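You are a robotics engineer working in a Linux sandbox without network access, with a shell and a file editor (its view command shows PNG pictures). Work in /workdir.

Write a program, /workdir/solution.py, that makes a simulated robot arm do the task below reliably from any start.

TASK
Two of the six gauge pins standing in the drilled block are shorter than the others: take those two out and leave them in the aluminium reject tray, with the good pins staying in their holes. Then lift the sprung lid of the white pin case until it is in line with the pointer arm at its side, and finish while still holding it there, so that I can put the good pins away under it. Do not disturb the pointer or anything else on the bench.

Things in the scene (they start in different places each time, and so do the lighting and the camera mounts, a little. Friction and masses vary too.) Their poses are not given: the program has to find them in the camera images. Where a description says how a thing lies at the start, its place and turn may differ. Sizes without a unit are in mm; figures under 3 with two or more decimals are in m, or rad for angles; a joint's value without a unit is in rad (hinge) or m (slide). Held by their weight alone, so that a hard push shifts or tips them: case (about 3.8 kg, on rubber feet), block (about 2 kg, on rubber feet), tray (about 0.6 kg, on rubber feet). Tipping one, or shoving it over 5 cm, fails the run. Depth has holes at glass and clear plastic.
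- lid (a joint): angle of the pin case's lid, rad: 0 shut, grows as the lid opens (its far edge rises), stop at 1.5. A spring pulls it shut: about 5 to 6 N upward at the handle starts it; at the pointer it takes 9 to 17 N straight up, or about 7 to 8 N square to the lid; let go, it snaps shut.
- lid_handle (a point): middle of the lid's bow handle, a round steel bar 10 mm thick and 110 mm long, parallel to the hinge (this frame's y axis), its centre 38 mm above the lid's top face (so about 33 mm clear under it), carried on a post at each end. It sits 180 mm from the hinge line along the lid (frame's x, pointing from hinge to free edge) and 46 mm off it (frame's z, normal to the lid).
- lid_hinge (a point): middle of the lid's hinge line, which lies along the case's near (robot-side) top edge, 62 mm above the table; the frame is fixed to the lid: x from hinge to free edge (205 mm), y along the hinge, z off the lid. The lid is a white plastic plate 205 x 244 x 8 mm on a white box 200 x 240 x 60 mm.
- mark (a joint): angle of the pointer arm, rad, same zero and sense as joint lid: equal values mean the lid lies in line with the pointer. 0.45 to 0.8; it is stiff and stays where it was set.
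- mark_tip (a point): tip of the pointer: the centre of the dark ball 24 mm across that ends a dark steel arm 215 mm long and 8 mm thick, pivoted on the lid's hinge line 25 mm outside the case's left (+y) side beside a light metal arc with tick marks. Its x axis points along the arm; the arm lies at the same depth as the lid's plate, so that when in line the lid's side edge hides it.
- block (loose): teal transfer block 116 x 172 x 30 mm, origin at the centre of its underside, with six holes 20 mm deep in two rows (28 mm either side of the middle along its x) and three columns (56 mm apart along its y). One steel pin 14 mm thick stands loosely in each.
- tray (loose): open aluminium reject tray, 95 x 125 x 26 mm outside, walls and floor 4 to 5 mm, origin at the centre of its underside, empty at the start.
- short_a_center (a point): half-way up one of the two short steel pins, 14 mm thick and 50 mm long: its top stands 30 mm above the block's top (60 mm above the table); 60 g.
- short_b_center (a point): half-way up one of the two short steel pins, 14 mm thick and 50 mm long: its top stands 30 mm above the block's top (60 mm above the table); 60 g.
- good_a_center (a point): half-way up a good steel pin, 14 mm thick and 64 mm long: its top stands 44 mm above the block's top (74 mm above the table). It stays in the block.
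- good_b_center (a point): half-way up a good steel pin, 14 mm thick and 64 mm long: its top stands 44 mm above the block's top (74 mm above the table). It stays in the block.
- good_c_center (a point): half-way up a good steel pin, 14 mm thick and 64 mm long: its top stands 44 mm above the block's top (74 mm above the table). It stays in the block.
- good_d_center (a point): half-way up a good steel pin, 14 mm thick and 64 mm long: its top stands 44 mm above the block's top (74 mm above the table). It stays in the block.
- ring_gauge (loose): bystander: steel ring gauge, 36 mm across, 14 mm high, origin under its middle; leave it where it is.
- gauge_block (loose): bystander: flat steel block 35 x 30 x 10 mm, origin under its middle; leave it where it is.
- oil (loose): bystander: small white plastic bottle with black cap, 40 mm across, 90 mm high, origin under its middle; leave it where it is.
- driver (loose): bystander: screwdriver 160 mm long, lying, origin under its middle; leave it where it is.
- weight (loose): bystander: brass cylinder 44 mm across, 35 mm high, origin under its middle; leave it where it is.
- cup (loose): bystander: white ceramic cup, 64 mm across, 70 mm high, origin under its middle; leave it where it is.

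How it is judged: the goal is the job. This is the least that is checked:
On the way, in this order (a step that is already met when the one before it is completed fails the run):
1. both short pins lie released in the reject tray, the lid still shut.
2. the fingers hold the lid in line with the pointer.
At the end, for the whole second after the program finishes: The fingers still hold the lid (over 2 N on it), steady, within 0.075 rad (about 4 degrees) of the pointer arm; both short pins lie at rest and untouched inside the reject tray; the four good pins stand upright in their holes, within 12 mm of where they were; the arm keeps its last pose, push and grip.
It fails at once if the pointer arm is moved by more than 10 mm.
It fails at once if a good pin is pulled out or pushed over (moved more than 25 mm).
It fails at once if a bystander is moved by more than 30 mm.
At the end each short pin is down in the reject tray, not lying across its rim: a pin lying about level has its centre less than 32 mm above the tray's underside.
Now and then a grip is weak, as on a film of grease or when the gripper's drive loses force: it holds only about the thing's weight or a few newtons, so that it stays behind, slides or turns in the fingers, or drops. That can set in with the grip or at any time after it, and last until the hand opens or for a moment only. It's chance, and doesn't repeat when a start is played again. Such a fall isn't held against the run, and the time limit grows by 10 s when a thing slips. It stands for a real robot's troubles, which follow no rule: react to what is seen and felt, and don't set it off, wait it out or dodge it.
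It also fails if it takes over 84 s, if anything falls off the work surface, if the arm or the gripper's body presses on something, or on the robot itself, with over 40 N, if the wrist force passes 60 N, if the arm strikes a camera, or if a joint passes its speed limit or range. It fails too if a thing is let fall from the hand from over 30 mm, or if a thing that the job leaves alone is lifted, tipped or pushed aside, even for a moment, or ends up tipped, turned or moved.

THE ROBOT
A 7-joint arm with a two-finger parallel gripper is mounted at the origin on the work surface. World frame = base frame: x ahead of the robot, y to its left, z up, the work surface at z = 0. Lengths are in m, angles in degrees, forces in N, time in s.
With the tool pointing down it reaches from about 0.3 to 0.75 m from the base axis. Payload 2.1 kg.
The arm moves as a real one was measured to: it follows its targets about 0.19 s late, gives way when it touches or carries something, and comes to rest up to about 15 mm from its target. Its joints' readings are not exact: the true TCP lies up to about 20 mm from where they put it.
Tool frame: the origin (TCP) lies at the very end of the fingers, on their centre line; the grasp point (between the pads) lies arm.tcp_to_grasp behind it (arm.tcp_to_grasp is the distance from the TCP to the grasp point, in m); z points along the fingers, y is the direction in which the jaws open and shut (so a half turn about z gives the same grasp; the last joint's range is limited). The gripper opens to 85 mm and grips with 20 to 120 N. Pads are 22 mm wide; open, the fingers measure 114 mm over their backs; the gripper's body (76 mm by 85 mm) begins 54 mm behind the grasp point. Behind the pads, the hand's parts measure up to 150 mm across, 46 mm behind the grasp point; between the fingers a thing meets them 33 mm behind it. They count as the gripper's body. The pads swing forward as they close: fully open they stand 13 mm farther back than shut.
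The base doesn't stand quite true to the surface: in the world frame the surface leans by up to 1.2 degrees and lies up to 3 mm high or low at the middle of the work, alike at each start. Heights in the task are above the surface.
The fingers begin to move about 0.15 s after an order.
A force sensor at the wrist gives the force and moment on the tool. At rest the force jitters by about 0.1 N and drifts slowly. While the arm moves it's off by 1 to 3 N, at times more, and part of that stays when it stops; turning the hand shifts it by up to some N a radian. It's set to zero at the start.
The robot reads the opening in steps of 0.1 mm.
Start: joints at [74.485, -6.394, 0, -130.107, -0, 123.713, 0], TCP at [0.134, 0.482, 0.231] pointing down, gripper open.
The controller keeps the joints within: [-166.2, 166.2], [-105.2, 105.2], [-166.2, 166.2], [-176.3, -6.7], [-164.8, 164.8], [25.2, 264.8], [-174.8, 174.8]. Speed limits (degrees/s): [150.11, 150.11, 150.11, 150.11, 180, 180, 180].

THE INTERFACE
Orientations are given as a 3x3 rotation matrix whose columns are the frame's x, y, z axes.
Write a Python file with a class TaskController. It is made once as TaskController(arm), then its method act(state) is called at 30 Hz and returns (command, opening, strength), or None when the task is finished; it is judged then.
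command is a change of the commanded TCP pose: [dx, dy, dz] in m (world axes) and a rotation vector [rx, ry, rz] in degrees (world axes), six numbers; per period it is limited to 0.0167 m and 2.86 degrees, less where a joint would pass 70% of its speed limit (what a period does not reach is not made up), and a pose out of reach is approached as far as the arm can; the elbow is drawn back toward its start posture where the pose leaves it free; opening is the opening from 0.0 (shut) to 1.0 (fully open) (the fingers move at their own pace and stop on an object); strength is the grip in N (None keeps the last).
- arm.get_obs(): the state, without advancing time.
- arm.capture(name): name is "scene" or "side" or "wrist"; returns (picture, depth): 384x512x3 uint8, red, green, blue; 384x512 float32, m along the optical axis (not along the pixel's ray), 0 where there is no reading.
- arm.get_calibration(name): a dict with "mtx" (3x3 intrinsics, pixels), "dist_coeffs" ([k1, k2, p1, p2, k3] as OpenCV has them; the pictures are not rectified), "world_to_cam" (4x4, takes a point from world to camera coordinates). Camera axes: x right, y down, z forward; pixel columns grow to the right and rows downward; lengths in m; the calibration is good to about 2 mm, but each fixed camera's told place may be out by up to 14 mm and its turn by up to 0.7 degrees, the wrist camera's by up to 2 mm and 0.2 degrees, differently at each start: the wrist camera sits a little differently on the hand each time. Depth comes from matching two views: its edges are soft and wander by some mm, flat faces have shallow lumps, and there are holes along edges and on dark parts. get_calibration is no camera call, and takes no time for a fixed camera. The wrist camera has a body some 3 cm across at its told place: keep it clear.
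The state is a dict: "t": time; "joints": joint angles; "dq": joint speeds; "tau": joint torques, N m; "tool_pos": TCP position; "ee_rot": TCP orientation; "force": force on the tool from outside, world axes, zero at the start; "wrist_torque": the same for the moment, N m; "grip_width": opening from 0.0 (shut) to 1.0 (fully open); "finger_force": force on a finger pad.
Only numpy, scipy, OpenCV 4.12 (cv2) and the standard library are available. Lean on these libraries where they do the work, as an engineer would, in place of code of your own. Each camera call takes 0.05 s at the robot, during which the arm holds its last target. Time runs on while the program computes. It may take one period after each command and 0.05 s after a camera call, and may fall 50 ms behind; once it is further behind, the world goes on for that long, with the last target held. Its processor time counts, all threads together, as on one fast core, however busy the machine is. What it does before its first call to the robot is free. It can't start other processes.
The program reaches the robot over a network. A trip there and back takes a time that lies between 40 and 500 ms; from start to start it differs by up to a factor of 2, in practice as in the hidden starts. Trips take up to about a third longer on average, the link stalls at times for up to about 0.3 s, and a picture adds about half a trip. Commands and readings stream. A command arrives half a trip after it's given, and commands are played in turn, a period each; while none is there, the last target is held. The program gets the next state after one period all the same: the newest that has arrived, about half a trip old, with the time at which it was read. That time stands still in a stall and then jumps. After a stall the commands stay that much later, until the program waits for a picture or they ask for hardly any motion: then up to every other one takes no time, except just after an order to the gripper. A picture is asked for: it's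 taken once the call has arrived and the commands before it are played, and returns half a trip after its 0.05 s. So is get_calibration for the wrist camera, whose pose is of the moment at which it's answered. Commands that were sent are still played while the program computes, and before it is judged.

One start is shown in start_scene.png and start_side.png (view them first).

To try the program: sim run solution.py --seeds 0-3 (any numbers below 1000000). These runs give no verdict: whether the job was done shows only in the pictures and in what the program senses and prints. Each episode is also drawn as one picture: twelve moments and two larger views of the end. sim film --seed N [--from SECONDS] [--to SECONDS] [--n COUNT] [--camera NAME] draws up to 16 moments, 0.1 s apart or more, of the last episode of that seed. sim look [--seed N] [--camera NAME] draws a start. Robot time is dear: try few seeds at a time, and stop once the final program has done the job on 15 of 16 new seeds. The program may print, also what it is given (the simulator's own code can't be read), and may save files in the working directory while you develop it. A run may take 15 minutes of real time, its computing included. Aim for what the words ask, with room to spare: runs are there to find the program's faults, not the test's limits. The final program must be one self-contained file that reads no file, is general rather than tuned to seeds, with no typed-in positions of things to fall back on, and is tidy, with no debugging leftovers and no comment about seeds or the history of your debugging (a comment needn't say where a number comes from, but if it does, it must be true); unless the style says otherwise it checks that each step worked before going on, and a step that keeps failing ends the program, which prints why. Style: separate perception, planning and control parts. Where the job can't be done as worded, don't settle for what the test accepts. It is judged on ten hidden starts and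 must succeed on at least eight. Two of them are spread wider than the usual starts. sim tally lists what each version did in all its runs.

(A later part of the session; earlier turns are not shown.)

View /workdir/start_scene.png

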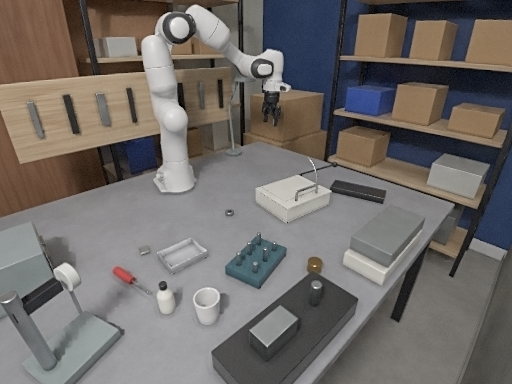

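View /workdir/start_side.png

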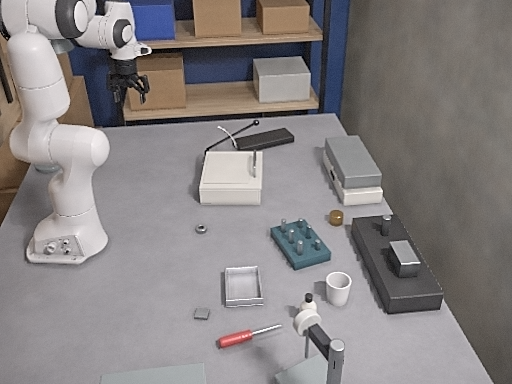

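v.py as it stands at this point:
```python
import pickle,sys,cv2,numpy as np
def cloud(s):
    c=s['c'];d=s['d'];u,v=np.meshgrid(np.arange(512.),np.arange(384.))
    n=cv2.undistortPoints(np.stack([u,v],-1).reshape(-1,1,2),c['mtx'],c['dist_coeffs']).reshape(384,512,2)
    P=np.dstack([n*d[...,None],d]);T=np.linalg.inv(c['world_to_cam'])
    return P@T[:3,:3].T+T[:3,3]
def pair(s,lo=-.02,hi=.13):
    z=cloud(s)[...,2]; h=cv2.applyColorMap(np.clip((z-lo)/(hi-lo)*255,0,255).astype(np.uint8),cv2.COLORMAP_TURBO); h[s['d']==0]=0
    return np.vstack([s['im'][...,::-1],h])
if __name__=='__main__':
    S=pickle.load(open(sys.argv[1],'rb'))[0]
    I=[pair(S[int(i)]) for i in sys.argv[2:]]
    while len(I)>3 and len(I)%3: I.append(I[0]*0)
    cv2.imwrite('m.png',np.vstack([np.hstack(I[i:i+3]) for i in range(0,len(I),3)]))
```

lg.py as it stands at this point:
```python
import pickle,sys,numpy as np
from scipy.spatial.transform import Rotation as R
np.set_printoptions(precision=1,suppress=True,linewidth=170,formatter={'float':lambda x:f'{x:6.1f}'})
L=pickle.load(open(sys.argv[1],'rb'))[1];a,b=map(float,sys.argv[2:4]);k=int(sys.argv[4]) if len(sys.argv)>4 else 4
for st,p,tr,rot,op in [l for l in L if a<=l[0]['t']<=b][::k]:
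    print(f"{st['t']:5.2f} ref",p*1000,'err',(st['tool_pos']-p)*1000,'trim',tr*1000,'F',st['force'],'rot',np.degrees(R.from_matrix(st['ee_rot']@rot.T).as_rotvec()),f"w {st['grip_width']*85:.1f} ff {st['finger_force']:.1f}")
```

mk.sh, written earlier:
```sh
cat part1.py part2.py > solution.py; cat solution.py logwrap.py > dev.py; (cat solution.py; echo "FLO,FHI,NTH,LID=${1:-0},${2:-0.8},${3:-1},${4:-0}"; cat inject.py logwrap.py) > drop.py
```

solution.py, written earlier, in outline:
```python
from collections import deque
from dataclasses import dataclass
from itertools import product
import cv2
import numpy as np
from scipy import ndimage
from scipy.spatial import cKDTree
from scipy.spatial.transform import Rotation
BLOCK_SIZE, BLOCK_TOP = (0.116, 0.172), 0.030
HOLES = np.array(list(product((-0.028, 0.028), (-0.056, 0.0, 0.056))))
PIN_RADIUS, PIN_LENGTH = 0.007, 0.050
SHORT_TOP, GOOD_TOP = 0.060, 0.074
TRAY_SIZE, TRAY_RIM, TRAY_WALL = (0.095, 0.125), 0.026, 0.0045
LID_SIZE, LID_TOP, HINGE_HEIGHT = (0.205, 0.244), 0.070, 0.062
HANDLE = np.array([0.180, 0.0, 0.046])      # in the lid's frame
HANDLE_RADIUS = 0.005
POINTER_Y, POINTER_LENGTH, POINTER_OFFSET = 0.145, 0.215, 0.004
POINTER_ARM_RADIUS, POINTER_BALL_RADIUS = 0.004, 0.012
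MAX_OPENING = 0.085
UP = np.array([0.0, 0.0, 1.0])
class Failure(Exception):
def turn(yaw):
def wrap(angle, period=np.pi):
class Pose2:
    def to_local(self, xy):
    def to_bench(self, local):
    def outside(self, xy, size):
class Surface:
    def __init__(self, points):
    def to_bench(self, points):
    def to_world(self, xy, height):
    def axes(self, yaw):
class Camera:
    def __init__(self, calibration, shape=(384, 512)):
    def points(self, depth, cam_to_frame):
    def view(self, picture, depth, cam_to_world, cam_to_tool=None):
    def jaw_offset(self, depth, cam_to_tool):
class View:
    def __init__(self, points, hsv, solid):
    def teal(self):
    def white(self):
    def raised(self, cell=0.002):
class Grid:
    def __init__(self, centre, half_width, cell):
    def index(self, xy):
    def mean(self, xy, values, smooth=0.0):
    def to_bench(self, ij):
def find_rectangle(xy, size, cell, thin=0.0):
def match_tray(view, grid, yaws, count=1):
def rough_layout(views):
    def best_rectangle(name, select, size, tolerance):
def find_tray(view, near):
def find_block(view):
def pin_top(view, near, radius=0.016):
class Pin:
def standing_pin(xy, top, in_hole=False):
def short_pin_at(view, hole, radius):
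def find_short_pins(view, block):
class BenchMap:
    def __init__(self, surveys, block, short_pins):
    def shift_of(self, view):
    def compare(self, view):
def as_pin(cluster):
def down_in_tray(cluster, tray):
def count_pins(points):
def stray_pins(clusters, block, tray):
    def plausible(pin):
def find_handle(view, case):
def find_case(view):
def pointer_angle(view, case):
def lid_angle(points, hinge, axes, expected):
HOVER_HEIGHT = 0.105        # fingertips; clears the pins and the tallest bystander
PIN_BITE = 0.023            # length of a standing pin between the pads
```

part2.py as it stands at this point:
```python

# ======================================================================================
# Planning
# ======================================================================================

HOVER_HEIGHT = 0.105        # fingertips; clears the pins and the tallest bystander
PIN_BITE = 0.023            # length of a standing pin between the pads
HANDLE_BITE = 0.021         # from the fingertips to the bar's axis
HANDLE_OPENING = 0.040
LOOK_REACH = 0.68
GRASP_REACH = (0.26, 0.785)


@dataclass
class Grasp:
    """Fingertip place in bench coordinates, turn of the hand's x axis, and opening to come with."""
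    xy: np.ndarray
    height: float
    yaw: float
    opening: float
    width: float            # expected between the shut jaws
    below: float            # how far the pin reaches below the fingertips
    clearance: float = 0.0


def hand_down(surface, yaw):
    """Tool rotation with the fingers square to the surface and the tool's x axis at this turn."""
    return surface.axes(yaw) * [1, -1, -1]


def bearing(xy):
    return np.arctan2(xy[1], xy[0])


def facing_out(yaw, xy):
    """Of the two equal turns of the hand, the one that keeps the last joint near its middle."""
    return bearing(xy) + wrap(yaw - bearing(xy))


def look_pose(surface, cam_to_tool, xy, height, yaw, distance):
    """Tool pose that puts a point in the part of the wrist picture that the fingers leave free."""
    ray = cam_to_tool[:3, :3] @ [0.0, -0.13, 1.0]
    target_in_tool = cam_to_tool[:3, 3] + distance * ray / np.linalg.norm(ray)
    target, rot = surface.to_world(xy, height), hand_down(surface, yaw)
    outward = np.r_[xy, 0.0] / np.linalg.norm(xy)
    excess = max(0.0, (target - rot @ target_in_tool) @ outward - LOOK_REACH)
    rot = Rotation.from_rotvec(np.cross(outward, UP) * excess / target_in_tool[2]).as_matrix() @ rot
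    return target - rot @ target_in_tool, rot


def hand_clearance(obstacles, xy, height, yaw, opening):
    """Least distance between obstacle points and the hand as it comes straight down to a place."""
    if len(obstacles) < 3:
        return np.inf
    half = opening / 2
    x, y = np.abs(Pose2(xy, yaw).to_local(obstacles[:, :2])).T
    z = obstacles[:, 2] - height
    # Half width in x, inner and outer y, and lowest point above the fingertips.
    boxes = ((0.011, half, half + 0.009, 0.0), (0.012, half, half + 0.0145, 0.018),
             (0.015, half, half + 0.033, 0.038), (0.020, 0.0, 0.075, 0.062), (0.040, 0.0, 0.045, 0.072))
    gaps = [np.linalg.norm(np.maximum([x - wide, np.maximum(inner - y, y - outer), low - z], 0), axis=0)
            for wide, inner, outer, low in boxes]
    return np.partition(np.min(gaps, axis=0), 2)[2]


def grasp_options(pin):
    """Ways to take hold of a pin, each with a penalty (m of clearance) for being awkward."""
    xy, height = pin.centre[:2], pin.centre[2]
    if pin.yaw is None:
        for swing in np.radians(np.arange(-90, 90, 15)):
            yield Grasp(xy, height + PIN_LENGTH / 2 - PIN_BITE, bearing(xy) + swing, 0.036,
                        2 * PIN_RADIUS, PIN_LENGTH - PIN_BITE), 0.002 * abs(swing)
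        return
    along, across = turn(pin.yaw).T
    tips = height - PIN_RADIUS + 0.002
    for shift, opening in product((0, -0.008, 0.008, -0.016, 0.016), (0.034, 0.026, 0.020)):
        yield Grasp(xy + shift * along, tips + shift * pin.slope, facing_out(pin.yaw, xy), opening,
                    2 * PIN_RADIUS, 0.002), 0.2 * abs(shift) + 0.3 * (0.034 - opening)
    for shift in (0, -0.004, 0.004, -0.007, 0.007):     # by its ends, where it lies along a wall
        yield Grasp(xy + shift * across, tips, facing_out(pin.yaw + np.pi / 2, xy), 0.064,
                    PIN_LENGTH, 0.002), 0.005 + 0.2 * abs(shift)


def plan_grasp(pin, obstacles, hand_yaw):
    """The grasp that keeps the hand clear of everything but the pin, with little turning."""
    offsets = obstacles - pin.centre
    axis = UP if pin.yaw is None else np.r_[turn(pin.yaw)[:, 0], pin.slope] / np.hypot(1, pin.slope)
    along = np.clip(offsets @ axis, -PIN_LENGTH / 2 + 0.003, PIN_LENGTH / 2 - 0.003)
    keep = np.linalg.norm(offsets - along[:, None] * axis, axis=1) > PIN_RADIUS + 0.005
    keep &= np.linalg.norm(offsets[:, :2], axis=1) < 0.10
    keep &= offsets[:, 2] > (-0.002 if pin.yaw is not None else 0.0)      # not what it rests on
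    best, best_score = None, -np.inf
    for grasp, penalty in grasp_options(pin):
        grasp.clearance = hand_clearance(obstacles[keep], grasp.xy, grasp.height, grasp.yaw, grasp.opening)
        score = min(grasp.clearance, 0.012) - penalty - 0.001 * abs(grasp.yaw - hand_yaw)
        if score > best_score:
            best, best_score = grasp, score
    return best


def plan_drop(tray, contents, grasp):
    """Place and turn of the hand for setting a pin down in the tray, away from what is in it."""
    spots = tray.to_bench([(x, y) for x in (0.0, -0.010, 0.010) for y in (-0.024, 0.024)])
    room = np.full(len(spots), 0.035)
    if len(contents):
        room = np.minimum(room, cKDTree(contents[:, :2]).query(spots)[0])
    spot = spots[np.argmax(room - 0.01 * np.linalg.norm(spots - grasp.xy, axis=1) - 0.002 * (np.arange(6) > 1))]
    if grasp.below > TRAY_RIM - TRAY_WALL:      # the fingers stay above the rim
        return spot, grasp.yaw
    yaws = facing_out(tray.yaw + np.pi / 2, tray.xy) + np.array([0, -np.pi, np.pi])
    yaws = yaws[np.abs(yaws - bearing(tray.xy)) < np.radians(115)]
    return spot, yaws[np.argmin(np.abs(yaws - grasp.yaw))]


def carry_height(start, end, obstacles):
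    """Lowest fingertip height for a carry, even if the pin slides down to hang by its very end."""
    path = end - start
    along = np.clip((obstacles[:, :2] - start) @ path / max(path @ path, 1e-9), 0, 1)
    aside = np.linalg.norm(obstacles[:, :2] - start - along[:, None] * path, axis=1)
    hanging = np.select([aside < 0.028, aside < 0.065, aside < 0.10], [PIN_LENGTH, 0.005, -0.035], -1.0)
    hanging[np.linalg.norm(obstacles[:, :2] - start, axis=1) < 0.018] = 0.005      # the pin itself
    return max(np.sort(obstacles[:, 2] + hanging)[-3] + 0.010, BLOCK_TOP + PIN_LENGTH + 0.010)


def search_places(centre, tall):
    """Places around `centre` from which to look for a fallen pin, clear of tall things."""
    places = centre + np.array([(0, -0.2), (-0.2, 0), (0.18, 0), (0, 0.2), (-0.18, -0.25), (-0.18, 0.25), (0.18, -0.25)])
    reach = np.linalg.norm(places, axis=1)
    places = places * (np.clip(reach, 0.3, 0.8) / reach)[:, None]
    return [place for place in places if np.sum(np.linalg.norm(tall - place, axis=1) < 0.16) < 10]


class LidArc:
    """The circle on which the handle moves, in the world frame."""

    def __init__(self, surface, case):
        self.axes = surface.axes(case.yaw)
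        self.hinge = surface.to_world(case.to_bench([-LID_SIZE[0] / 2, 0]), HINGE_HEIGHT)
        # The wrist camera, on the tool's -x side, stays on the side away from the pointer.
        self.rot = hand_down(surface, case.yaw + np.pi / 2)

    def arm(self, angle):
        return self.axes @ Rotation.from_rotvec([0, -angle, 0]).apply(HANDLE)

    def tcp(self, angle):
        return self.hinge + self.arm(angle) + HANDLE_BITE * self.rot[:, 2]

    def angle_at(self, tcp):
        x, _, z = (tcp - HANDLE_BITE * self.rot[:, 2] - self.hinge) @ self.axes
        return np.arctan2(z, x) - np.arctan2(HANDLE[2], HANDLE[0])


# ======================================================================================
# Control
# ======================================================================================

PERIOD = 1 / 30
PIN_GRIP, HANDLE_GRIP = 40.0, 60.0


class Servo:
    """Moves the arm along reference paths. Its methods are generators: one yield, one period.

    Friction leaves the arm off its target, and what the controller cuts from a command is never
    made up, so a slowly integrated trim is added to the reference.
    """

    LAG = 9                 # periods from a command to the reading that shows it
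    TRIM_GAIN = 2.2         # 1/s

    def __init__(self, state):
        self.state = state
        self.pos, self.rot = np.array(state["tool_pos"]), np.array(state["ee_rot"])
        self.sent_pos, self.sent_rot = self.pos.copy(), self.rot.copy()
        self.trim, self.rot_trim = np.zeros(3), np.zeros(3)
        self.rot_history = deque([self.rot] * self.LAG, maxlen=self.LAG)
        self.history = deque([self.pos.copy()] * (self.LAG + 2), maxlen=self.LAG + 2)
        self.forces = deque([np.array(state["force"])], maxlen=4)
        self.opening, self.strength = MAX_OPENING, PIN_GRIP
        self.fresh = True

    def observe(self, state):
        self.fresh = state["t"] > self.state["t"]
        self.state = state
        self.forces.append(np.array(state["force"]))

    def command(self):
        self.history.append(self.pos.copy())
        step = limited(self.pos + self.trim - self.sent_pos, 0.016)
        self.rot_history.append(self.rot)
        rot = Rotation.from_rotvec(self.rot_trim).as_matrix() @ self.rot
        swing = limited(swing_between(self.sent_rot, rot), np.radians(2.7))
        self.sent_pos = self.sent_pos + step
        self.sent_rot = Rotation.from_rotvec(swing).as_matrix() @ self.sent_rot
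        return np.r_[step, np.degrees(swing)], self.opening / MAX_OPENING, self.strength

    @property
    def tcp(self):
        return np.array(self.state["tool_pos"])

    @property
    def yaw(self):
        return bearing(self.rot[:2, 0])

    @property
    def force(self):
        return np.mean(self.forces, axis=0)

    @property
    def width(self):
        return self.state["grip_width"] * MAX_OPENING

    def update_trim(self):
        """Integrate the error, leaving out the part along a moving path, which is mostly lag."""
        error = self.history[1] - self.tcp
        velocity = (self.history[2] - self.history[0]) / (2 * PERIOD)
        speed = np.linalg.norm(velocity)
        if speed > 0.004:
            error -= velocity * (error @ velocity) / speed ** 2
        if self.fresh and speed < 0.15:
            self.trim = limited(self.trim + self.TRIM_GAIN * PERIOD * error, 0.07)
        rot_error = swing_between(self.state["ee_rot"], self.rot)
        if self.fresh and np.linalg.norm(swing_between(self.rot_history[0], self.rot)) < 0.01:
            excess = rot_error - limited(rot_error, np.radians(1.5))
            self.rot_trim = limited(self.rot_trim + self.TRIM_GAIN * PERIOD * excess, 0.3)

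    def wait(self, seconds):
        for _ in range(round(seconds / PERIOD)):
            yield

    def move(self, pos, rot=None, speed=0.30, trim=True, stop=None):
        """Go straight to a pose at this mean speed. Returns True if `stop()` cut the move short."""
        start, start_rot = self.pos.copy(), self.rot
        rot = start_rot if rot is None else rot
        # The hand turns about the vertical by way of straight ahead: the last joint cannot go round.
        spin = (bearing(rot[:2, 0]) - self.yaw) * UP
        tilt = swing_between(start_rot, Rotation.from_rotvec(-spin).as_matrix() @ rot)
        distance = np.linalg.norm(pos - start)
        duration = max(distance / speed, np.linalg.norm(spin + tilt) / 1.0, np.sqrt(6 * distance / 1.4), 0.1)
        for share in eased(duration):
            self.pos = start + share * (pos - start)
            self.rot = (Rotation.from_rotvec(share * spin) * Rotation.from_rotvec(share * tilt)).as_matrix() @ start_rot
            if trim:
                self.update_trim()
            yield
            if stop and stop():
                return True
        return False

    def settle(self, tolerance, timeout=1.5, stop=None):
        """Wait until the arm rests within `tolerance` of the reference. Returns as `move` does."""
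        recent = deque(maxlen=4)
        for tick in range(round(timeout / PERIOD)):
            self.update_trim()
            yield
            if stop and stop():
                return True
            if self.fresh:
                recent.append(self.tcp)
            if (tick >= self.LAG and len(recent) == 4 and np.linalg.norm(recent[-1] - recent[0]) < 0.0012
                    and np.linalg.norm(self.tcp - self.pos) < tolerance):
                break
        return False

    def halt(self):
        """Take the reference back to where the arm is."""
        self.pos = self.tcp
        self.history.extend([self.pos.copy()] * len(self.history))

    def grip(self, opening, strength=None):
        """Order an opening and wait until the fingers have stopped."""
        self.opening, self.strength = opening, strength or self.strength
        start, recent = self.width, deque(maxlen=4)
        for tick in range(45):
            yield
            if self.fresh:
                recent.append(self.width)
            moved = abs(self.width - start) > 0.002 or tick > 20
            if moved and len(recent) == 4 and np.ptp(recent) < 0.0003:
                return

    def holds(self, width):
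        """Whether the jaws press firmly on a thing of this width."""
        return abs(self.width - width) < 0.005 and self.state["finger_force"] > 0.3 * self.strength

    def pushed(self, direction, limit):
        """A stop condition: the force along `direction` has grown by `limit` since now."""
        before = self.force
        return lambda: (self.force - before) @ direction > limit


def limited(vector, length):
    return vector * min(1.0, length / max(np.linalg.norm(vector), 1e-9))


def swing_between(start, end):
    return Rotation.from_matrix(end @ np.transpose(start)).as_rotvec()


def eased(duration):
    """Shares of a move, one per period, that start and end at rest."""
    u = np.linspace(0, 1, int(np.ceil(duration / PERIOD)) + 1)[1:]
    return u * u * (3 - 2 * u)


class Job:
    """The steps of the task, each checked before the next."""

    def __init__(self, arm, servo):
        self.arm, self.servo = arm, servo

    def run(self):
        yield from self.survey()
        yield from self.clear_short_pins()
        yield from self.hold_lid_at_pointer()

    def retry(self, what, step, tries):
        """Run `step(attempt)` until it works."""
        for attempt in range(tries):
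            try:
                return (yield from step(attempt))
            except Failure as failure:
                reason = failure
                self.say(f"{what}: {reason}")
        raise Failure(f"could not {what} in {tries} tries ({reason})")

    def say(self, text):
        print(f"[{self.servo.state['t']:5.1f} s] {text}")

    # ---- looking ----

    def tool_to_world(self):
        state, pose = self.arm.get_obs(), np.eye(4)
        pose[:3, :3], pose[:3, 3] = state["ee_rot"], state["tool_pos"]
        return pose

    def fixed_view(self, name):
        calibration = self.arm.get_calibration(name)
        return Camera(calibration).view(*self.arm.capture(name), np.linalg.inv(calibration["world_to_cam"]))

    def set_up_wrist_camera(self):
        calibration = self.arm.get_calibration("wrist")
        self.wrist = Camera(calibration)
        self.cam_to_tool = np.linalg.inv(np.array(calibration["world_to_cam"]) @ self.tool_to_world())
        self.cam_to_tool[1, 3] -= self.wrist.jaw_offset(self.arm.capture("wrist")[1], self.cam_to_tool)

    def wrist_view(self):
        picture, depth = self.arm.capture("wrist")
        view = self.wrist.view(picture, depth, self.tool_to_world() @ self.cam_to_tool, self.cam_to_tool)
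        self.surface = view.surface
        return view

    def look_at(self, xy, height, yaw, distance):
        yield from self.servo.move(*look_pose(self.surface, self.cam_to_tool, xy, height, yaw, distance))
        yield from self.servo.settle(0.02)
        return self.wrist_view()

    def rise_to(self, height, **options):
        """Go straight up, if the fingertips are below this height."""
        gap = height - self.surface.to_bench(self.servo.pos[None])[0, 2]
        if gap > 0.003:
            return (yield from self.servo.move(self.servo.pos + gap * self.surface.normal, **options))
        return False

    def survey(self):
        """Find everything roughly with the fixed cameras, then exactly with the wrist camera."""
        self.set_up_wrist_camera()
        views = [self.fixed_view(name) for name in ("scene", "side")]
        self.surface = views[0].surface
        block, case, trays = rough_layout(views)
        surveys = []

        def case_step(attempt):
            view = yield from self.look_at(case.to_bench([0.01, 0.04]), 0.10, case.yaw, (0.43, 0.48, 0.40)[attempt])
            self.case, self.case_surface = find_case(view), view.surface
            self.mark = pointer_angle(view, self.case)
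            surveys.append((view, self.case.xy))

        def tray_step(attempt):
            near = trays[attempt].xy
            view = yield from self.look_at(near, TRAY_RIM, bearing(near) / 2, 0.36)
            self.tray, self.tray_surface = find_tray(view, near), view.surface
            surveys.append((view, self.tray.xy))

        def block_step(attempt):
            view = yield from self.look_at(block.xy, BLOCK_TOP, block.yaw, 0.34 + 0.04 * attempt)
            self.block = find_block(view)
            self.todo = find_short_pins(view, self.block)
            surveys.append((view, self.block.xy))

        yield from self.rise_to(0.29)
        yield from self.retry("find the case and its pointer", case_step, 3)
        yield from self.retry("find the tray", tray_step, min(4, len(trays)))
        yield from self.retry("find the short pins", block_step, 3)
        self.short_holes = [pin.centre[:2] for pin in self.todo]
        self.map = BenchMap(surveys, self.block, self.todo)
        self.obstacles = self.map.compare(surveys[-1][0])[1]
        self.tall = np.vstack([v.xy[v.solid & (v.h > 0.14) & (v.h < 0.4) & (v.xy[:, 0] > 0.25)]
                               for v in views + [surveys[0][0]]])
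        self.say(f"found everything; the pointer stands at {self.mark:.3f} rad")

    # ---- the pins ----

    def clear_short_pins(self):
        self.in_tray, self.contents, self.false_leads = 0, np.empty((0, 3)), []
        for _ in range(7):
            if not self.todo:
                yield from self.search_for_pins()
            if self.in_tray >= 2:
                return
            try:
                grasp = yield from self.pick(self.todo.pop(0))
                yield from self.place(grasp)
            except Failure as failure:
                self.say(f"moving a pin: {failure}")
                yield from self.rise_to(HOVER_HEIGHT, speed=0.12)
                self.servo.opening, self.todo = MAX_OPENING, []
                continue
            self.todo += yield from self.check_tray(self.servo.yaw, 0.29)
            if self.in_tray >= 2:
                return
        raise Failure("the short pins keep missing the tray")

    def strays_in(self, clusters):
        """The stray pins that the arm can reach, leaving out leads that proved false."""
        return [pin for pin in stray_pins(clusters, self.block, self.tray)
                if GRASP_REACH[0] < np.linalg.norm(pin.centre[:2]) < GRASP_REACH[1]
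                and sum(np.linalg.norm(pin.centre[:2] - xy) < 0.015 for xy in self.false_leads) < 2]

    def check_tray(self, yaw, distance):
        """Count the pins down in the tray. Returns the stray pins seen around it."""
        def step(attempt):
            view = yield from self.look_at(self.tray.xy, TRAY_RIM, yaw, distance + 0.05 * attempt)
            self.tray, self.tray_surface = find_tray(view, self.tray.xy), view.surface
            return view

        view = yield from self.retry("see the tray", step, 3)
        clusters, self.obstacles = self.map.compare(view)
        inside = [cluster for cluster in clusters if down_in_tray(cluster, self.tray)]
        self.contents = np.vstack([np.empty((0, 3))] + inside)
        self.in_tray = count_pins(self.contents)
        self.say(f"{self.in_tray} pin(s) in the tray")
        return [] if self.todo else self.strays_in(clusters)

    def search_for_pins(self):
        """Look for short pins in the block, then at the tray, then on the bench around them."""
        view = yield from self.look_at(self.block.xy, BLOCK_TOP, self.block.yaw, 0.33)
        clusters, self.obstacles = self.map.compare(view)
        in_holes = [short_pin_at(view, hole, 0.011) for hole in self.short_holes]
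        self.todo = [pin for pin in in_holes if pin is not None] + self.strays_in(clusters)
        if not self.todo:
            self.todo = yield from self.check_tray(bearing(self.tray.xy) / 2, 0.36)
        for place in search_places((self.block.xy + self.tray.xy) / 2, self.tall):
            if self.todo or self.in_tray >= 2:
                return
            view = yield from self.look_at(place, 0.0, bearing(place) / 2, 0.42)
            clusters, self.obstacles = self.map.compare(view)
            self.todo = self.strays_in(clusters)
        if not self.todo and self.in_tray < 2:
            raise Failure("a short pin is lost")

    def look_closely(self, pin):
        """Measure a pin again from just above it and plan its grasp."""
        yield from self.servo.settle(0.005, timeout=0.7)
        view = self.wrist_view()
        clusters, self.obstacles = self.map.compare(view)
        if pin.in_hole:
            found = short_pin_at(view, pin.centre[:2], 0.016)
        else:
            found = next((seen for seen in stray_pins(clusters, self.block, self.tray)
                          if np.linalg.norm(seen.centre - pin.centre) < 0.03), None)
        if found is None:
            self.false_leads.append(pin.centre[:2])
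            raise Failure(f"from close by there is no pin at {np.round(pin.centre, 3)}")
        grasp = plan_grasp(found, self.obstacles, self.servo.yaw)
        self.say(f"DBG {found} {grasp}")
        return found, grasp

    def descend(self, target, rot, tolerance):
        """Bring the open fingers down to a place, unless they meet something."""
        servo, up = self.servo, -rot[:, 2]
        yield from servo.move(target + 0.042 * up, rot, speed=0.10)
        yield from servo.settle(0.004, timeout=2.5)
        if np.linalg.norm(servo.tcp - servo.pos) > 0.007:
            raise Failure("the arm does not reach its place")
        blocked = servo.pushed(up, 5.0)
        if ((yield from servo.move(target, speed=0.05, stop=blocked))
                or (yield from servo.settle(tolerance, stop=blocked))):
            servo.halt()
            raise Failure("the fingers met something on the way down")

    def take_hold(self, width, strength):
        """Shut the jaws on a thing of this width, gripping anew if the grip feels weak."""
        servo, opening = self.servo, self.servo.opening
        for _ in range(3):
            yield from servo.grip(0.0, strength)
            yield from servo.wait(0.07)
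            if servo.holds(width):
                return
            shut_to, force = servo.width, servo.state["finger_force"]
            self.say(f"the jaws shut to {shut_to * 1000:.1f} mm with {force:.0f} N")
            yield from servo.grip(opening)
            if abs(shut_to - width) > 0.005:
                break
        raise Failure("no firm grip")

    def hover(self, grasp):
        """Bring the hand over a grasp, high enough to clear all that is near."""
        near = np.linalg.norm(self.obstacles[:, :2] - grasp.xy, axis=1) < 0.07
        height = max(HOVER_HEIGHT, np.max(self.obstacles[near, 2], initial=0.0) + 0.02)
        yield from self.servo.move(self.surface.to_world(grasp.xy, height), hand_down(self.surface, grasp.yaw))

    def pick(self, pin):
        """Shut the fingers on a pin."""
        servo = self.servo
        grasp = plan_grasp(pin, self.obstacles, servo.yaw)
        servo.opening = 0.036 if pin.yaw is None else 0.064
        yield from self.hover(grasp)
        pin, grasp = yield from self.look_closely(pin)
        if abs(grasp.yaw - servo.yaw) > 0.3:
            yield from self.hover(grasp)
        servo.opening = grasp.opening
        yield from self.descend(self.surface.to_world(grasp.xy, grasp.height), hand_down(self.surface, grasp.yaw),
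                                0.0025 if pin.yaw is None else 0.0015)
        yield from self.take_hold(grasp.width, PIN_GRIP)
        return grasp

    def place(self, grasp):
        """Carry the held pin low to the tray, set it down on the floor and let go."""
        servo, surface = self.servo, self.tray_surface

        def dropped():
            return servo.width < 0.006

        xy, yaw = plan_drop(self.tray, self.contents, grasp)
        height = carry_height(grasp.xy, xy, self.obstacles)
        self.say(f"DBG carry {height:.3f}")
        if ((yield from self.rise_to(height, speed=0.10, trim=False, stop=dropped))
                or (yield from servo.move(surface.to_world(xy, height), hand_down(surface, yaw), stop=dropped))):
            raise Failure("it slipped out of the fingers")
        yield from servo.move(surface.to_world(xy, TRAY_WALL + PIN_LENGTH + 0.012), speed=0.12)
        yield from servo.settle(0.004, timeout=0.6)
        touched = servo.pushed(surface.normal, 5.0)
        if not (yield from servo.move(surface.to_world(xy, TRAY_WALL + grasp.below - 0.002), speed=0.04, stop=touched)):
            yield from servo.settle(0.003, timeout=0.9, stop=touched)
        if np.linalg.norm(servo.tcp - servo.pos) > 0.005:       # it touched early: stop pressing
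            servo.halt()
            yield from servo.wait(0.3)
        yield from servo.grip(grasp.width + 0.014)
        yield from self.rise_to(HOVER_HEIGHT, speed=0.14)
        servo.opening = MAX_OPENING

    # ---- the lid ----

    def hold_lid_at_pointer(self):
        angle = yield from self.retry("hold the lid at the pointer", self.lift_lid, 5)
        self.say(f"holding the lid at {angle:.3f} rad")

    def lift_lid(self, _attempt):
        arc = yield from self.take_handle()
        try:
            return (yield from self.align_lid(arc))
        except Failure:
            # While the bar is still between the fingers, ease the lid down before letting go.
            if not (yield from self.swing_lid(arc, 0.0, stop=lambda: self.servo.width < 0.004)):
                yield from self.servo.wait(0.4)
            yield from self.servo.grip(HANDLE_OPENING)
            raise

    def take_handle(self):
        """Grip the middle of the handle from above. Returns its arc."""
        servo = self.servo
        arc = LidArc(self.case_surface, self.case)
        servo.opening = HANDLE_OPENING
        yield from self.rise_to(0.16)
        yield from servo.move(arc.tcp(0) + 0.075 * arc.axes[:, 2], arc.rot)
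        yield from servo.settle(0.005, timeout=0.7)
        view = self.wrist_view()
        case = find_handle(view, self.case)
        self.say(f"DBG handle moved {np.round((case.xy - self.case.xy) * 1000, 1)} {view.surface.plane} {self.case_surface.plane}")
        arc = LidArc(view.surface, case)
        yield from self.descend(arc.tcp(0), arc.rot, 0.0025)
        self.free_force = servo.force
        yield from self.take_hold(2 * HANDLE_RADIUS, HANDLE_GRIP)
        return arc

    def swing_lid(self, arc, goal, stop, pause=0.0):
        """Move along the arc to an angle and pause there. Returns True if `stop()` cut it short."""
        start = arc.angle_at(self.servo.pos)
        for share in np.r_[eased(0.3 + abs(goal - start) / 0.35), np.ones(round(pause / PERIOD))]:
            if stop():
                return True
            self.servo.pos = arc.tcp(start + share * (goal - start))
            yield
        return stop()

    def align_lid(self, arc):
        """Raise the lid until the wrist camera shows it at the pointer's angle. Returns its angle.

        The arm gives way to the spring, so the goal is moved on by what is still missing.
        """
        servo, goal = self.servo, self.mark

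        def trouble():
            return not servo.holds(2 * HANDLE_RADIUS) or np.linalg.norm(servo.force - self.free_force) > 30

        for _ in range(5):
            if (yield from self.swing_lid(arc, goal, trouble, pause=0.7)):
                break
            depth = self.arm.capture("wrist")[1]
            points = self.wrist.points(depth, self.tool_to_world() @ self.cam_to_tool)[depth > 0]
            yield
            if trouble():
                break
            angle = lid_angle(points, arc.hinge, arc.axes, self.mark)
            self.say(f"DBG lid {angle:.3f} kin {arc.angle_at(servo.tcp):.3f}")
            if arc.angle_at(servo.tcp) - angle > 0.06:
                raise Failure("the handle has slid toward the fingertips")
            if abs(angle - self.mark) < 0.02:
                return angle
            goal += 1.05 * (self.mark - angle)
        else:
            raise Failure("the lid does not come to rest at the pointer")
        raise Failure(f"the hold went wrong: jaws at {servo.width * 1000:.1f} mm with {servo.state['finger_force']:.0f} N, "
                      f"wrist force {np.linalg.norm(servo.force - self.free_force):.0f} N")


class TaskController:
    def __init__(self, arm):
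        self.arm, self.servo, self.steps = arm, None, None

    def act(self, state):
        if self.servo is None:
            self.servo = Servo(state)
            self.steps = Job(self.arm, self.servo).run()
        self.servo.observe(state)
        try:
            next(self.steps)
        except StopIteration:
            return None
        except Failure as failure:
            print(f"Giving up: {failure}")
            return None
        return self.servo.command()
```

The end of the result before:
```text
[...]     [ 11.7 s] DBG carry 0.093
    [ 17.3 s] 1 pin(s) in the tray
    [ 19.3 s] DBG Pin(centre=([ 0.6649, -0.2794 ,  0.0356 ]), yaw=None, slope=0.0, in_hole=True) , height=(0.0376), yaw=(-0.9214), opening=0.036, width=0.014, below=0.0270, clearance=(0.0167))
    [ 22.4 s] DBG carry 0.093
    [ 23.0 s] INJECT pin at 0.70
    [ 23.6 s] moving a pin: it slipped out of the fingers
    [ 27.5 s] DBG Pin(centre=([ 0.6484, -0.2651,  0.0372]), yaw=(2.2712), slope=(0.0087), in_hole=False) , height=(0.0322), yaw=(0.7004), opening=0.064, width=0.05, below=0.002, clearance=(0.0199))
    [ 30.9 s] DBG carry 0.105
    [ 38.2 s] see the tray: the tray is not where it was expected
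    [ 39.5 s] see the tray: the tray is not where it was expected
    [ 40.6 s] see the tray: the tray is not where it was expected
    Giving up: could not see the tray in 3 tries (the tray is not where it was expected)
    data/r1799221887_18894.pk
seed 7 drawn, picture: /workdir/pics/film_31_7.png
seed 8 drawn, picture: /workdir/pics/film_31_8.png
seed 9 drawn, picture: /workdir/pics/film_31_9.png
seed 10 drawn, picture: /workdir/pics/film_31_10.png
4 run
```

```bash
cd /workdir; python3 v.py data/r*18894.pk 9 10 11; python3 lg.py data/r*18894.pk 29 37 8; echo;python3 lg.py data/r*18890.pk 46.5 54 8
```

View /workdir/m.png

```text
29.00 ref [ 646.5 -263.7   63.9] err [  -3.6    1.5   21.5] trim [   3.8    0.2   -0.8] F [   0.3    0.1    0.5] rot [   0.0    0.8    1.2] w 63.9 ff 0.0
29.27 ref [ 647.1 -264.1   48.0] err [  -3.6    1.6   20.5] trim [   5.4   -0.3   -0.7] F [  -0.2    0.2   -0.0] rot [   0.1    0.8    1.1] w 63.9 ff 0.0
29.53 ref [ 647.2 -264.2   45.3] err [  -2.3    1.1    5.2] trim [   6.9   -0.9   -0.6] F [   0.3   -0.1   -0.5] rot [   0.1    0.9    1.0] w 63.9 ff 0.0
29.80 ref [ 647.2 -264.2   45.3] err [   0.7   -0.1    2.0] trim [   7.3   -1.2   -1.0] F [  -0.2    0.1    0.0] rot [   0.1    0.8    0.9] w 63.9 ff 0.0
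30.07 ref [ 647.2 -264.2   45.3] err [   2.1   -0.6    3.1] trim [   6.2   -0.9   -2.7] F [   0.0   -0.2    0.1] rot [   0.0    0.7    0.9] w 63.9 ff 0.0
30.33 ref [ 647.2 -264.2   45.3] err [   1.4   -0.4    1.6] trim [   5.2   -0.6   -4.1] F [   0.0   -0.1   -0.1] rot [   0.1    0.8    0.8] w 63.9 ff 0.0
30.60 ref [ 647.2 -264.2   45.3] err [   1.0   -0.3    0.1] trim [   5.0   -0.6   -4.3] F [   0.1    0.1    0.0] rot [   0.1    0.9    0.7] w 63.9 ff 0.0
30.87 ref [ 647.2 -264.2   45.3] err [   1.5   -0.4    0.3] trim [   5.0   -0.6   -4.3] F [  -0.1    0.1    0.9] rot [   0.1    0.8    0.6] w 48.3 ff 41.4
31.13 ref [ 646.5 -263.7   62.7] err [   2.2   -0.9  -17.1] trim [   5.0   -0.6   -4.3] F [  -0.4    0.4    1.4] rot [   0.1    0.8    0.6] w 48.3 ff 41.4
31.40 ref [ 645.1 -262.6  100.4] err [   7.4   -3.4  -48.1] trim [   5.0   -0.6   -4.3] F [  -0.1    0.3   -1.4] rot [  -0.2    0.2    0.6] w 48.3 ff 41.3
31.67 ref [ 644.0 -261.5  117.8] err [  12.5   -5.7  -29.5] trim [   4.2   -0.2   -4.3] F [   0.6    1.0   -0.1] rot [  -0.6   -0.6    0.3] w 48.3 ff 41.3
31.93 ref [ 614.0 -223.2  116.5] err [  41.7  -42.2   -2.7] trim [  -2.4    2.2   -4.6] F [   1.4   -1.1    0.3] rot [  -0.5   -1.2   -8.5] w 48.3 ff 41.3
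32.20 ref [ 559.0 -152.9  114.1] err [  69.7  -75.9   -9.4] trim [  -3.8    1.1   -3.3] F [   0.3   -1.7   -1.1] rot [   0.6   -0.0  -17.1] w 48.3 ff 41.3
32.47 ref [ 509.7  -90.0  111.9] err [  69.2  -63.2  -10.1] trim [  -3.8    1.1   -3.3] F [   0.6   -0.5   -0.4] rot [   1.7    0.5  -16.4] w 48.3 ff 41.3
32.68 ref [ 495.2  -71.3  108.9] err [  36.8  -23.7   -6.5] trim [  -3.8    1.1   -3.3] F [   0.0    1.3   -1.0] rot [   1.4    1.0   -8.4] w 48.3 ff 41.3
33.00 ref [ 496.3  -71.9   78.2] err [  -0.6    4.5   26.8] trim [  -5.0    0.4   -1.6] F [  -0.7   -0.5   -0.7] rot [   0.5    1.1   -1.1] w 48.3 ff 41.3
33.27 ref [ 496.5  -72.0   73.1] err [  -3.3    2.4   22.7] trim [  -4.3   -1.3   -1.5] F [  -0.3    0.3    0.0] rot [   0.5    0.4   -0.8] w 48.3 ff 41.3
33.53 ref [ 496.5  -72.0   73.1] err [  -6.6    0.6    0.5] trim [  -1.3   -1.9   -2.0] F [  -0.0   -0.1   -1.2] rot [   0.7    0.6   -0.8] w 48.3 ff 41.3
33.80 ref [ 496.6  -72.0   72.3] err [  -6.6   -0.0   -1.0] trim [   2.7   -2.0   -1.0] F [  -0.0   -0.3   -0.4] rot [   0.6    0.7   -0.8] w 48.3 ff 41.3
34.07 ref [ 496.9  -72.2   64.5] err [  -3.6   -0.1    8.9] trim [   5.6   -1.9   -0.5] F [  -0.1   -0.5   -0.6] rot [   0.5    0.4   -0.7] w 48.3 ff 41.3
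34.33 ref [ 497.4  -72.5   50.9] err [  -1.2    0.1   21.1] trim [   6.4   -1.7   -0.5] F [  -0.2   -0.1   -0.1] rot [   0.5    0.4   -0.6] w 48.3 ff 41.3
34.60 ref [ 498.0  -72.8   35.2] err [   0.0    0.6   26.2] trim [   6.1   -1.6   -0.5] F [  -0.2    0.0   -0.4] rot [   0.6    0.4   -0.6] w 48.3 ff 41.3
34.87 ref [ 498.5  -73.0   21.2] err [   0.1    0.9   24.6] trim [   5.5   -1.8   -0.5] F [   0.1   -0.8   -0.7] rot [   0.7    0.4   -0.6] w 48.3 ff 41.3
35.13 ref [ 498.8  -73.2   12.4] err [  -0.2    0.7   18.0] trim [   5.1   -2.1   -0.5] F [  -0.5   -0.8   -0.5] rot [   0.7    0.5   -0.5] w 48.3 ff 41.3
35.40 ref [ 498.9  -73.2   11.1] err [  -0.2    0.2    7.1] trim [   5.0   -2.2   -0.5] F [  -0.2   -0.1   -0.6] rot [   0.7    0.5   -0.5] w 48.3 ff 41.3
35.67 ref [ 498.9  -73.2   11.1] err [   0.7   -0.2    2.5] trim [   5.0   -2.2   -0.7] F [   0.0   -0.0   -0.5] rot [   0.7    0.5   -0.5] w 48.3 ff 41.3
35.93 ref [ 498.9  -73.2   11.1] err [   1.0   -0.5    2.4] trim [   5.0   -2.2   -0.7] F [   0.0   -0.3    0.1] rot [   0.6    0.5   -0.5] w 48.3 ff 41.3
36.20 ref [ 498.8  -73.2   13.6] err [   0.7   -0.7   -1.2] trim [   4.9   -2.1   -0.9] F [  -3.4    0.6    4.5] rot [   0.5    0.6   -0.5] w 61.0 ff 45.2
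36.47 ref [ 497.2  -71.9   55.5] err [   2.2   -1.9  -43.1] trim [   4.5   -1.7   -1.6] F [  -3.7    0.6    5.1] rot [   0.5    0.6   -0.4] w 61.0 ff 45.2
36.73 ref [ 495.4  -70.6  101.4] err [   5.2   -3.5  -85.5] trim [   4.3   -1.4   -1.6] F [  -0.1   -0.5   -8.0] rot [   0.4    0.5   -0.4] w 61.0 ff 44.6
37.00 ref [ 493.2  -69.1  121.3] err [  10.1   -5.8  -65.2] trim [   3.8   -1.2   -1.6] F [   0.8   -1.1   -7.3] rot [   0.1    0.7   -0.2] w 61.0 ff 44.6

46.51 ref [ 555.1  196.3  173.4] err [   3.8    2.7    4.5] trim [  -1.7    1.2    4.6] F [   0.0   -0.2   -0.0] rot [  -0.6   -1.4   -0.1] w 40.0 ff 0.0
47.14 ref [ 556.0  196.5  145.1] err [   3.1    0.4   32.7] trim [  -4.2    0.8    2.1] F [  -0.1    0.1    0.6] rot [  -0.5   -1.3   -0.1] w 40.0 ff 0.0
47.41 ref [ 556.2  196.5  139.7] err [  -3.4   -1.7   16.5] trim [  -4.3    1.2    2.1] F [  -0.5   -0.1   -0.0] rot [  -1.0   -0.0   -0.0] w 40.0 ff 0.0
47.67 ref [ 556.2  196.5  139.7] err [  -4.7   -1.8    2.6] trim [  -1.8    2.2    1.6] F [   0.1    0.0   -0.4] rot [  -1.1    0.5    0.0] w 40.0 ff 0.0
47.94 ref [ 556.2  196.5  139.7] err [  -4.2   -1.6    2.7] trim [   0.8    3.2   -0.0] F [  -0.1   -0.0    0.1] rot [  -1.1    0.4    0.0] w 40.0 ff 0.0
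48.21 ref [ 556.2  196.5  139.7] err [  -3.6   -1.4    3.0] trim [   3.2    4.1   -1.7] F [  -0.3    0.0    0.1] rot [  -1.0    0.3    0.0] w 40.0 ff 0.0
48.48 ref [ 556.4  196.5  135.7] err [  -1.9   -0.7    5.9] trim [   4.7    4.7   -3.2] F [  -0.1    0.1   -0.0] rot [  -1.0    0.3    0.0] w 40.0 ff 0.0
48.74 ref [ 557.2  196.5  118.7] err [  -0.6    0.1   18.0] trim [   5.0    4.9   -3.5] F [  -0.0    0.1   -0.1] rot [  -1.0    0.3    0.0] w 40.0 ff 0.0
49.01 ref [ 558.0  196.4  101.8] err [   1.0    0.9   19.1] trim [   4.3    4.6   -3.5] F [   0.1   -0.5    0.5] rot [  -0.9    0.3    0.1] w 40.0 ff 0.0
49.27 ref [ 558.2  196.4   97.8] err [   2.2    1.2    4.5] trim [   2.9    4.0   -3.6] F [  -0.4    0.4   -0.3] rot [  -0.9    0.4    0.1] w 40.0 ff 0.0
49.54 ref [ 558.2  196.4   97.8] err [   2.2    0.9   -1.6] trim [   1.6    3.4   -3.4] F [  -0.1   -0.2   -0.1] rot [  -0.9    0.5    0.0] w 40.0 ff 0.0
49.81 ref [ 558.2  196.4   97.8] err [   2.3    0.8   -1.6] trim [   0.3    2.8   -2.5] F [   0.1   -0.2    0.1] rot [  -0.9    0.5    0.0] w 40.0 ff 0.0
50.08 ref [ 558.2  196.4   97.8] err [   2.4    0.8   -1.6] trim [  -1.1    2.4   -1.6] F [   0.1   -0.1   -0.1] rot [  -0.9    0.5    0.0] w 40.0 ff 0.0
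50.34 ref [ 558.2  196.4   97.8] err [   2.4    0.7   -1.6] trim [  -2.5    1.9   -0.6] F [   0.1   -0.1   -0.1] rot [  -0.9    0.5    0.0] w 40.0 ff 0.0
50.61 ref [ 558.2  196.4   97.8] err [   2.4    0.7   -1.6] trim [  -3.9    1.5    0.3] F [  -0.1   -0.1    0.1] rot [  -0.9    0.5    0.0] w 40.0 ff 0.0
50.88 ref [ 558.2  196.4   97.8] err [   1.9    0.5   -1.9] trim [  -4.2    1.4    0.5] F [  -0.1   -0.1    0.0] rot [  -0.9    0.6    0.0] w 40.0 ff 0.0
51.14 ref [ 558.2  196.4   97.8] err [  -1.3    0.9   -2.5] trim [  -4.2    1.4    0.5] F [  -1.2   -4.9   10.3] rot [  -0.9    0.9   -0.0] w 8.5 ff 42.3
51.41 ref [ 558.0  196.4   98.5] err [  -1.2    0.8   -2.3] trim [  -4.2    1.4    0.5] F [   0.3    0.4   -1.4] rot [  -0.9    0.7    0.1] w 7.9 ff 58.7
51.67 ref [ 555.4  196.7  106.2] err [   1.4    0.5  -10.0] trim [  -4.2    1.4    0.5] F [   0.5    0.2   -1.4] rot [  -0.9    0.7    0.1] w 7.9 ff 58.7
51.94 ref [ 549.7  197.3  120.4] err [   7.1   -0.0  -23.6] trim [  -4.2    1.4    0.5] F [   0.7   -0.2   -5.1] rot [  -0.8    0.6    0.1] w 7.9 ff 58.3
52.21 ref [ 540.5  198.4  138.0] err [  14.2   -0.7  -33.9] trim [  -4.2    1.4    0.5] F [   0.2   -0.9   -7.2] rot [  -0.7    0.2    0.2] w 7.9 ff 58.2
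52.48 ref [ 528.2  199.7  156.3] err [  20.6   -1.6  -36.2] trim [  -4.2    1.4    0.5] F [   0.9   -1.7   -8.3] rot [  -0.6   -0.2    0.4] w 7.9 ff 58.1
52.74 ref [ 514.1  201.3  172.8] err [  25.9   -2.5  -34.7] trim [  -4.2    1.4    0.5] F [   2.2   -0.9   -9.4] rot [  -0.6   -0.5    0.8] w 7.9 ff 58.0
53.01 ref [ 500.3  202.9  185.8] err [  28.6   -3.1  -29.7] trim [  -4.2    1.4    0.5] F [   3.9   -1.2   -8.9] rot [  -0.5   -0.7    0.9] w 7.9 ff 58.1
53.27 ref [ 489.5  204.1  194.2] err [  27.8   -3.3  -23.4] trim [  -4.2    1.4    0.5] F [   4.3   -1.0   -8.5] rot [  -0.5   -0.9    0.9] w 7.9 ff 58.1
53.54 ref [ 484.6  204.7  197.6] err [  23.4   -3.0  -16.7] trim [  -4.2    1.4    0.5] F [   5.4   -1.0   -8.2] rot [  -0.4   -1.2    0.9] w 7.9 ff 58.1
53.81 ref [ 484.5  204.7  197.7] err [  18.4   -2.5  -11.7] trim [  -4.2    1.4    0.5] F [   5.2   -0.7   -7.7] rot [  -0.3   -1.3    0.9] w 7.9 ff 58.2
```

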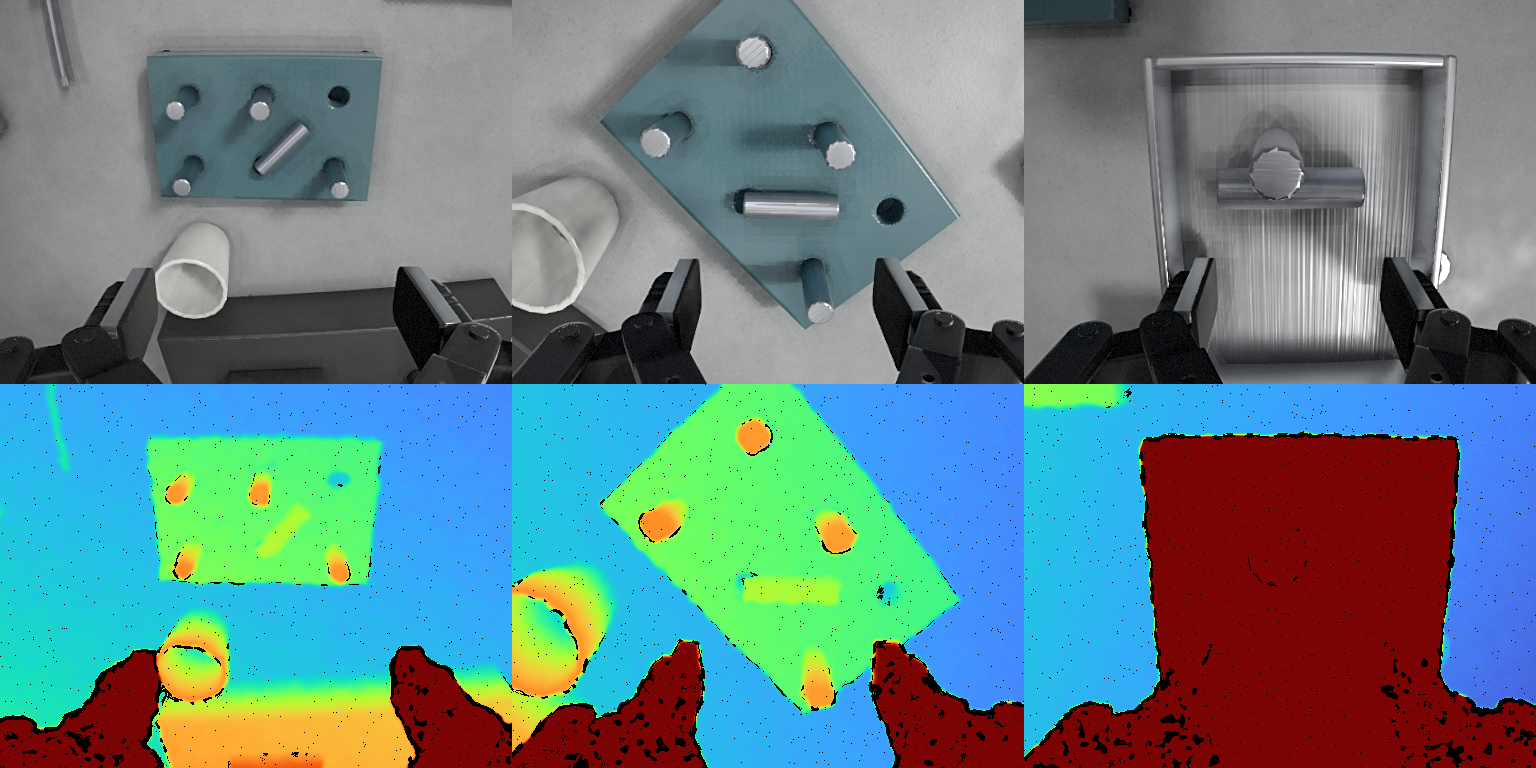

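```bash
cd /workdir; python3 - <<'E'
def rep(a,b,n=1):
    global s
    assert s.count(a)>=1,a
    s=s.replace(a,b)
s=open('part2.py').read()
a=s.index("def plan_drop("); b=s.index("def carry_height")
s=s[:a]+'''def plan_release(tray, contents, grasp):
    """Where and how to set a pin down so that pin and hand are clear of the tray's walls and contents."""
    by_ends = grasp.width > 2 * PIN_RADIUS
    standing = grasp.below > PIN_RADIUS
    # Held by its ends, the pin leaves the fingers little room: they stay higher and open less.
    height = TRAY_WALL + grasp.below + (0.008 if by_ends else -0.002)
    opening = grasp.width + (0.007 if by_ends else 0.014)
    local = (np.indices((48, 63)).reshape(2, -1).T - [23.5, 31]) * 0.002
    walls = tray.to_bench(local[np.max(np.abs(local) - np.array(TRAY_SIZE) / 2, axis=1) > -TRAY_WALL])
    obstacles = np.vstack([np.c_[walls, np.full(len(walls), TRAY_RIM)], contents])
    nearest = cKDTree(obstacles[:, :2])
    axis = np.linspace(-0.02, 0.02, 5)[:, None] * ([0, 0] if standing else [0, 1] if by_ends else [1, 0])
    yaws = [grasp.yaw] if standing else [yaw for yaw in tray.yaw + np.arange(-2, 3) * np.pi / 2
                                         if abs(yaw - bearing(tray.xy)) < np.radians(115)]
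    best, best_score = None, -np.inf
    for x, y, yaw in product((0.0, -0.018, 0.018), (-0.024, 0.024, 0.0), yaws):
        xy = tray.to_bench([x, y])
        clearance = min(nearest.query(Pose2(xy, yaw).to_bench(axis))[0].min() - PIN_RADIUS,
                        hand_clearance(obstacles, xy, height, yaw, opening) + (0.015 if standing else 0.0))
        score = (min(clearance, 0.018) - 0.002 * abs(yaw - grasp.yaw) - 0.01 * np.linalg.norm(xy - grasp.xy)
                 - 0.05 * abs(x) - 0.003 * (y == 0))
        if score > best_score:
            best, best_score = Grasp(xy, height, yaw, opening, grasp.width, grasp.below, clearance), score
    return best


'''+s[b:]
a=s.index("        xy, yaw = plan_drop("); b=s.index("    # ---- the lid")
s=s[:a]+'''        release = plan_release(self.tray, self.contents, grasp)
        xy, up = release.xy, surface.normal
        height = carry_height(grasp.xy, xy, self.obstacles)
        self.say(f"DBG carry {height:.3f} {self.tray.to_local(xy).round(3)} {release.yaw-self.tray.yaw:.2f} {release.clearance:.4f}")
        if ((yield from self.rise_to(height, speed=0.10, trim=False, stop=dropped))
                or (yield from servo.move(surface.to_world(xy, height), hand_down(surface, release.yaw), stop=dropped))):
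            raise Failure("it slipped out of the fingers")
        yield from servo.move(surface.to_world(xy, TRAY_WALL + PIN_LENGTH + 0.012), speed=0.12)
        yield from servo.settle(0.004, timeout=0.6)
        touched = servo.pushed(up, 5.0)
        if not (yield from servo.move(surface.to_world(xy, release.height), speed=0.04, stop=touched)):
            yield from servo.settle(0.003, timeout=0.9, stop=touched)
        if (servo.tcp - servo.pos) @ up > 0.005:        # it touched early: stop pressing
            servo.halt()
            yield from servo.wait(0.3)
        yield from servo.grip(release.opening)
        if servo.state["finger_force"] > 5.0:           # the fingers' backs have met a wall
            yield from servo.grip(max(servo.width - 0.004, grasp.width + 0.001))
        yield from self.rise_to(HOVER_HEIGHT, speed=0.14)
        servo.opening = MAX_OPENING

'''+s[b:]
rep("yield from self.descend(arc.tcp(0), arc.rot, 0.0025)","yield from self.descend(arc.tcp(0), arc.rot, 0.003)")
open('part2.py','w').write(s)
E
sh mk.sh 0.55 1.0 2 0; python3 - <<'E'
from solution import *
import time
tr=Pose2(np.array([.42,-.15]),.1)
st=lambda l:np.array([[*tr.to_bench(np.array(l)+.005*np.array([np.cos(a),np.sin(a)])),.054] for a in np.arange(0,6.3,.3)])
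ly=np.array([[*tr.to_bench([x,y]),.018] for x in(-.005,0,.005) for y in np.arange(-.025,.025,.002)])
for C in(np.empty((0,3)),st([0,.024]),st([0,-.024]),ly):
  for g in(Grasp(np.array([.6,-.1]),.037,.3,.036,.014,.027),Grasp(np.array([.6,-.1]),.002,.3,.036,.014,.002),Grasp(np.array([.6,-.1]),.002,.3,.064,.05,.002)):
    t=time.time();r=plan_release(tr,C,g);print(len(C),g.width,g.below,tr.to_local(r.xy).round(3),round(r.yaw-.1,2),round(r.clearance,4),round(time.time()-t,3))
E
```

```text
0 0.014 0.027 [-0.     0.024] 0.2 0.0253 0.004
0 0.014 0.002 [0. 0.] 0.0 0.016 0.005
0 0.05 0.002 [0. 0.] 0.0 0.0163 0.005
21 0.014 0.027 [ 0.    -0.024] 0.2 0.0253 0.003
21 0.014 0.002 [ 0.    -0.024] -1.57 0.007 0.005
21 0.05 0.002 [ 0.    -0.024] -1.57 0.0055 0.005
21 0.014 0.027 [-0.     0.024] 0.2 0.0253 0.003
21 0.014 0.002 [-0.     0.024] -1.57 0.007 0.005
21 0.05 0.002 [-0.     0.024] -1.57 0.0055 0.006
75 0.014 0.027 [0.018 0.024] 0.2 0.006 0.003
75 0.014 0.002 [0.018 0.024] -1.57 0.0 0.005
75 0.05 0.002 [ 0.018 -0.   ] 0.0 0.0059 0.005
```

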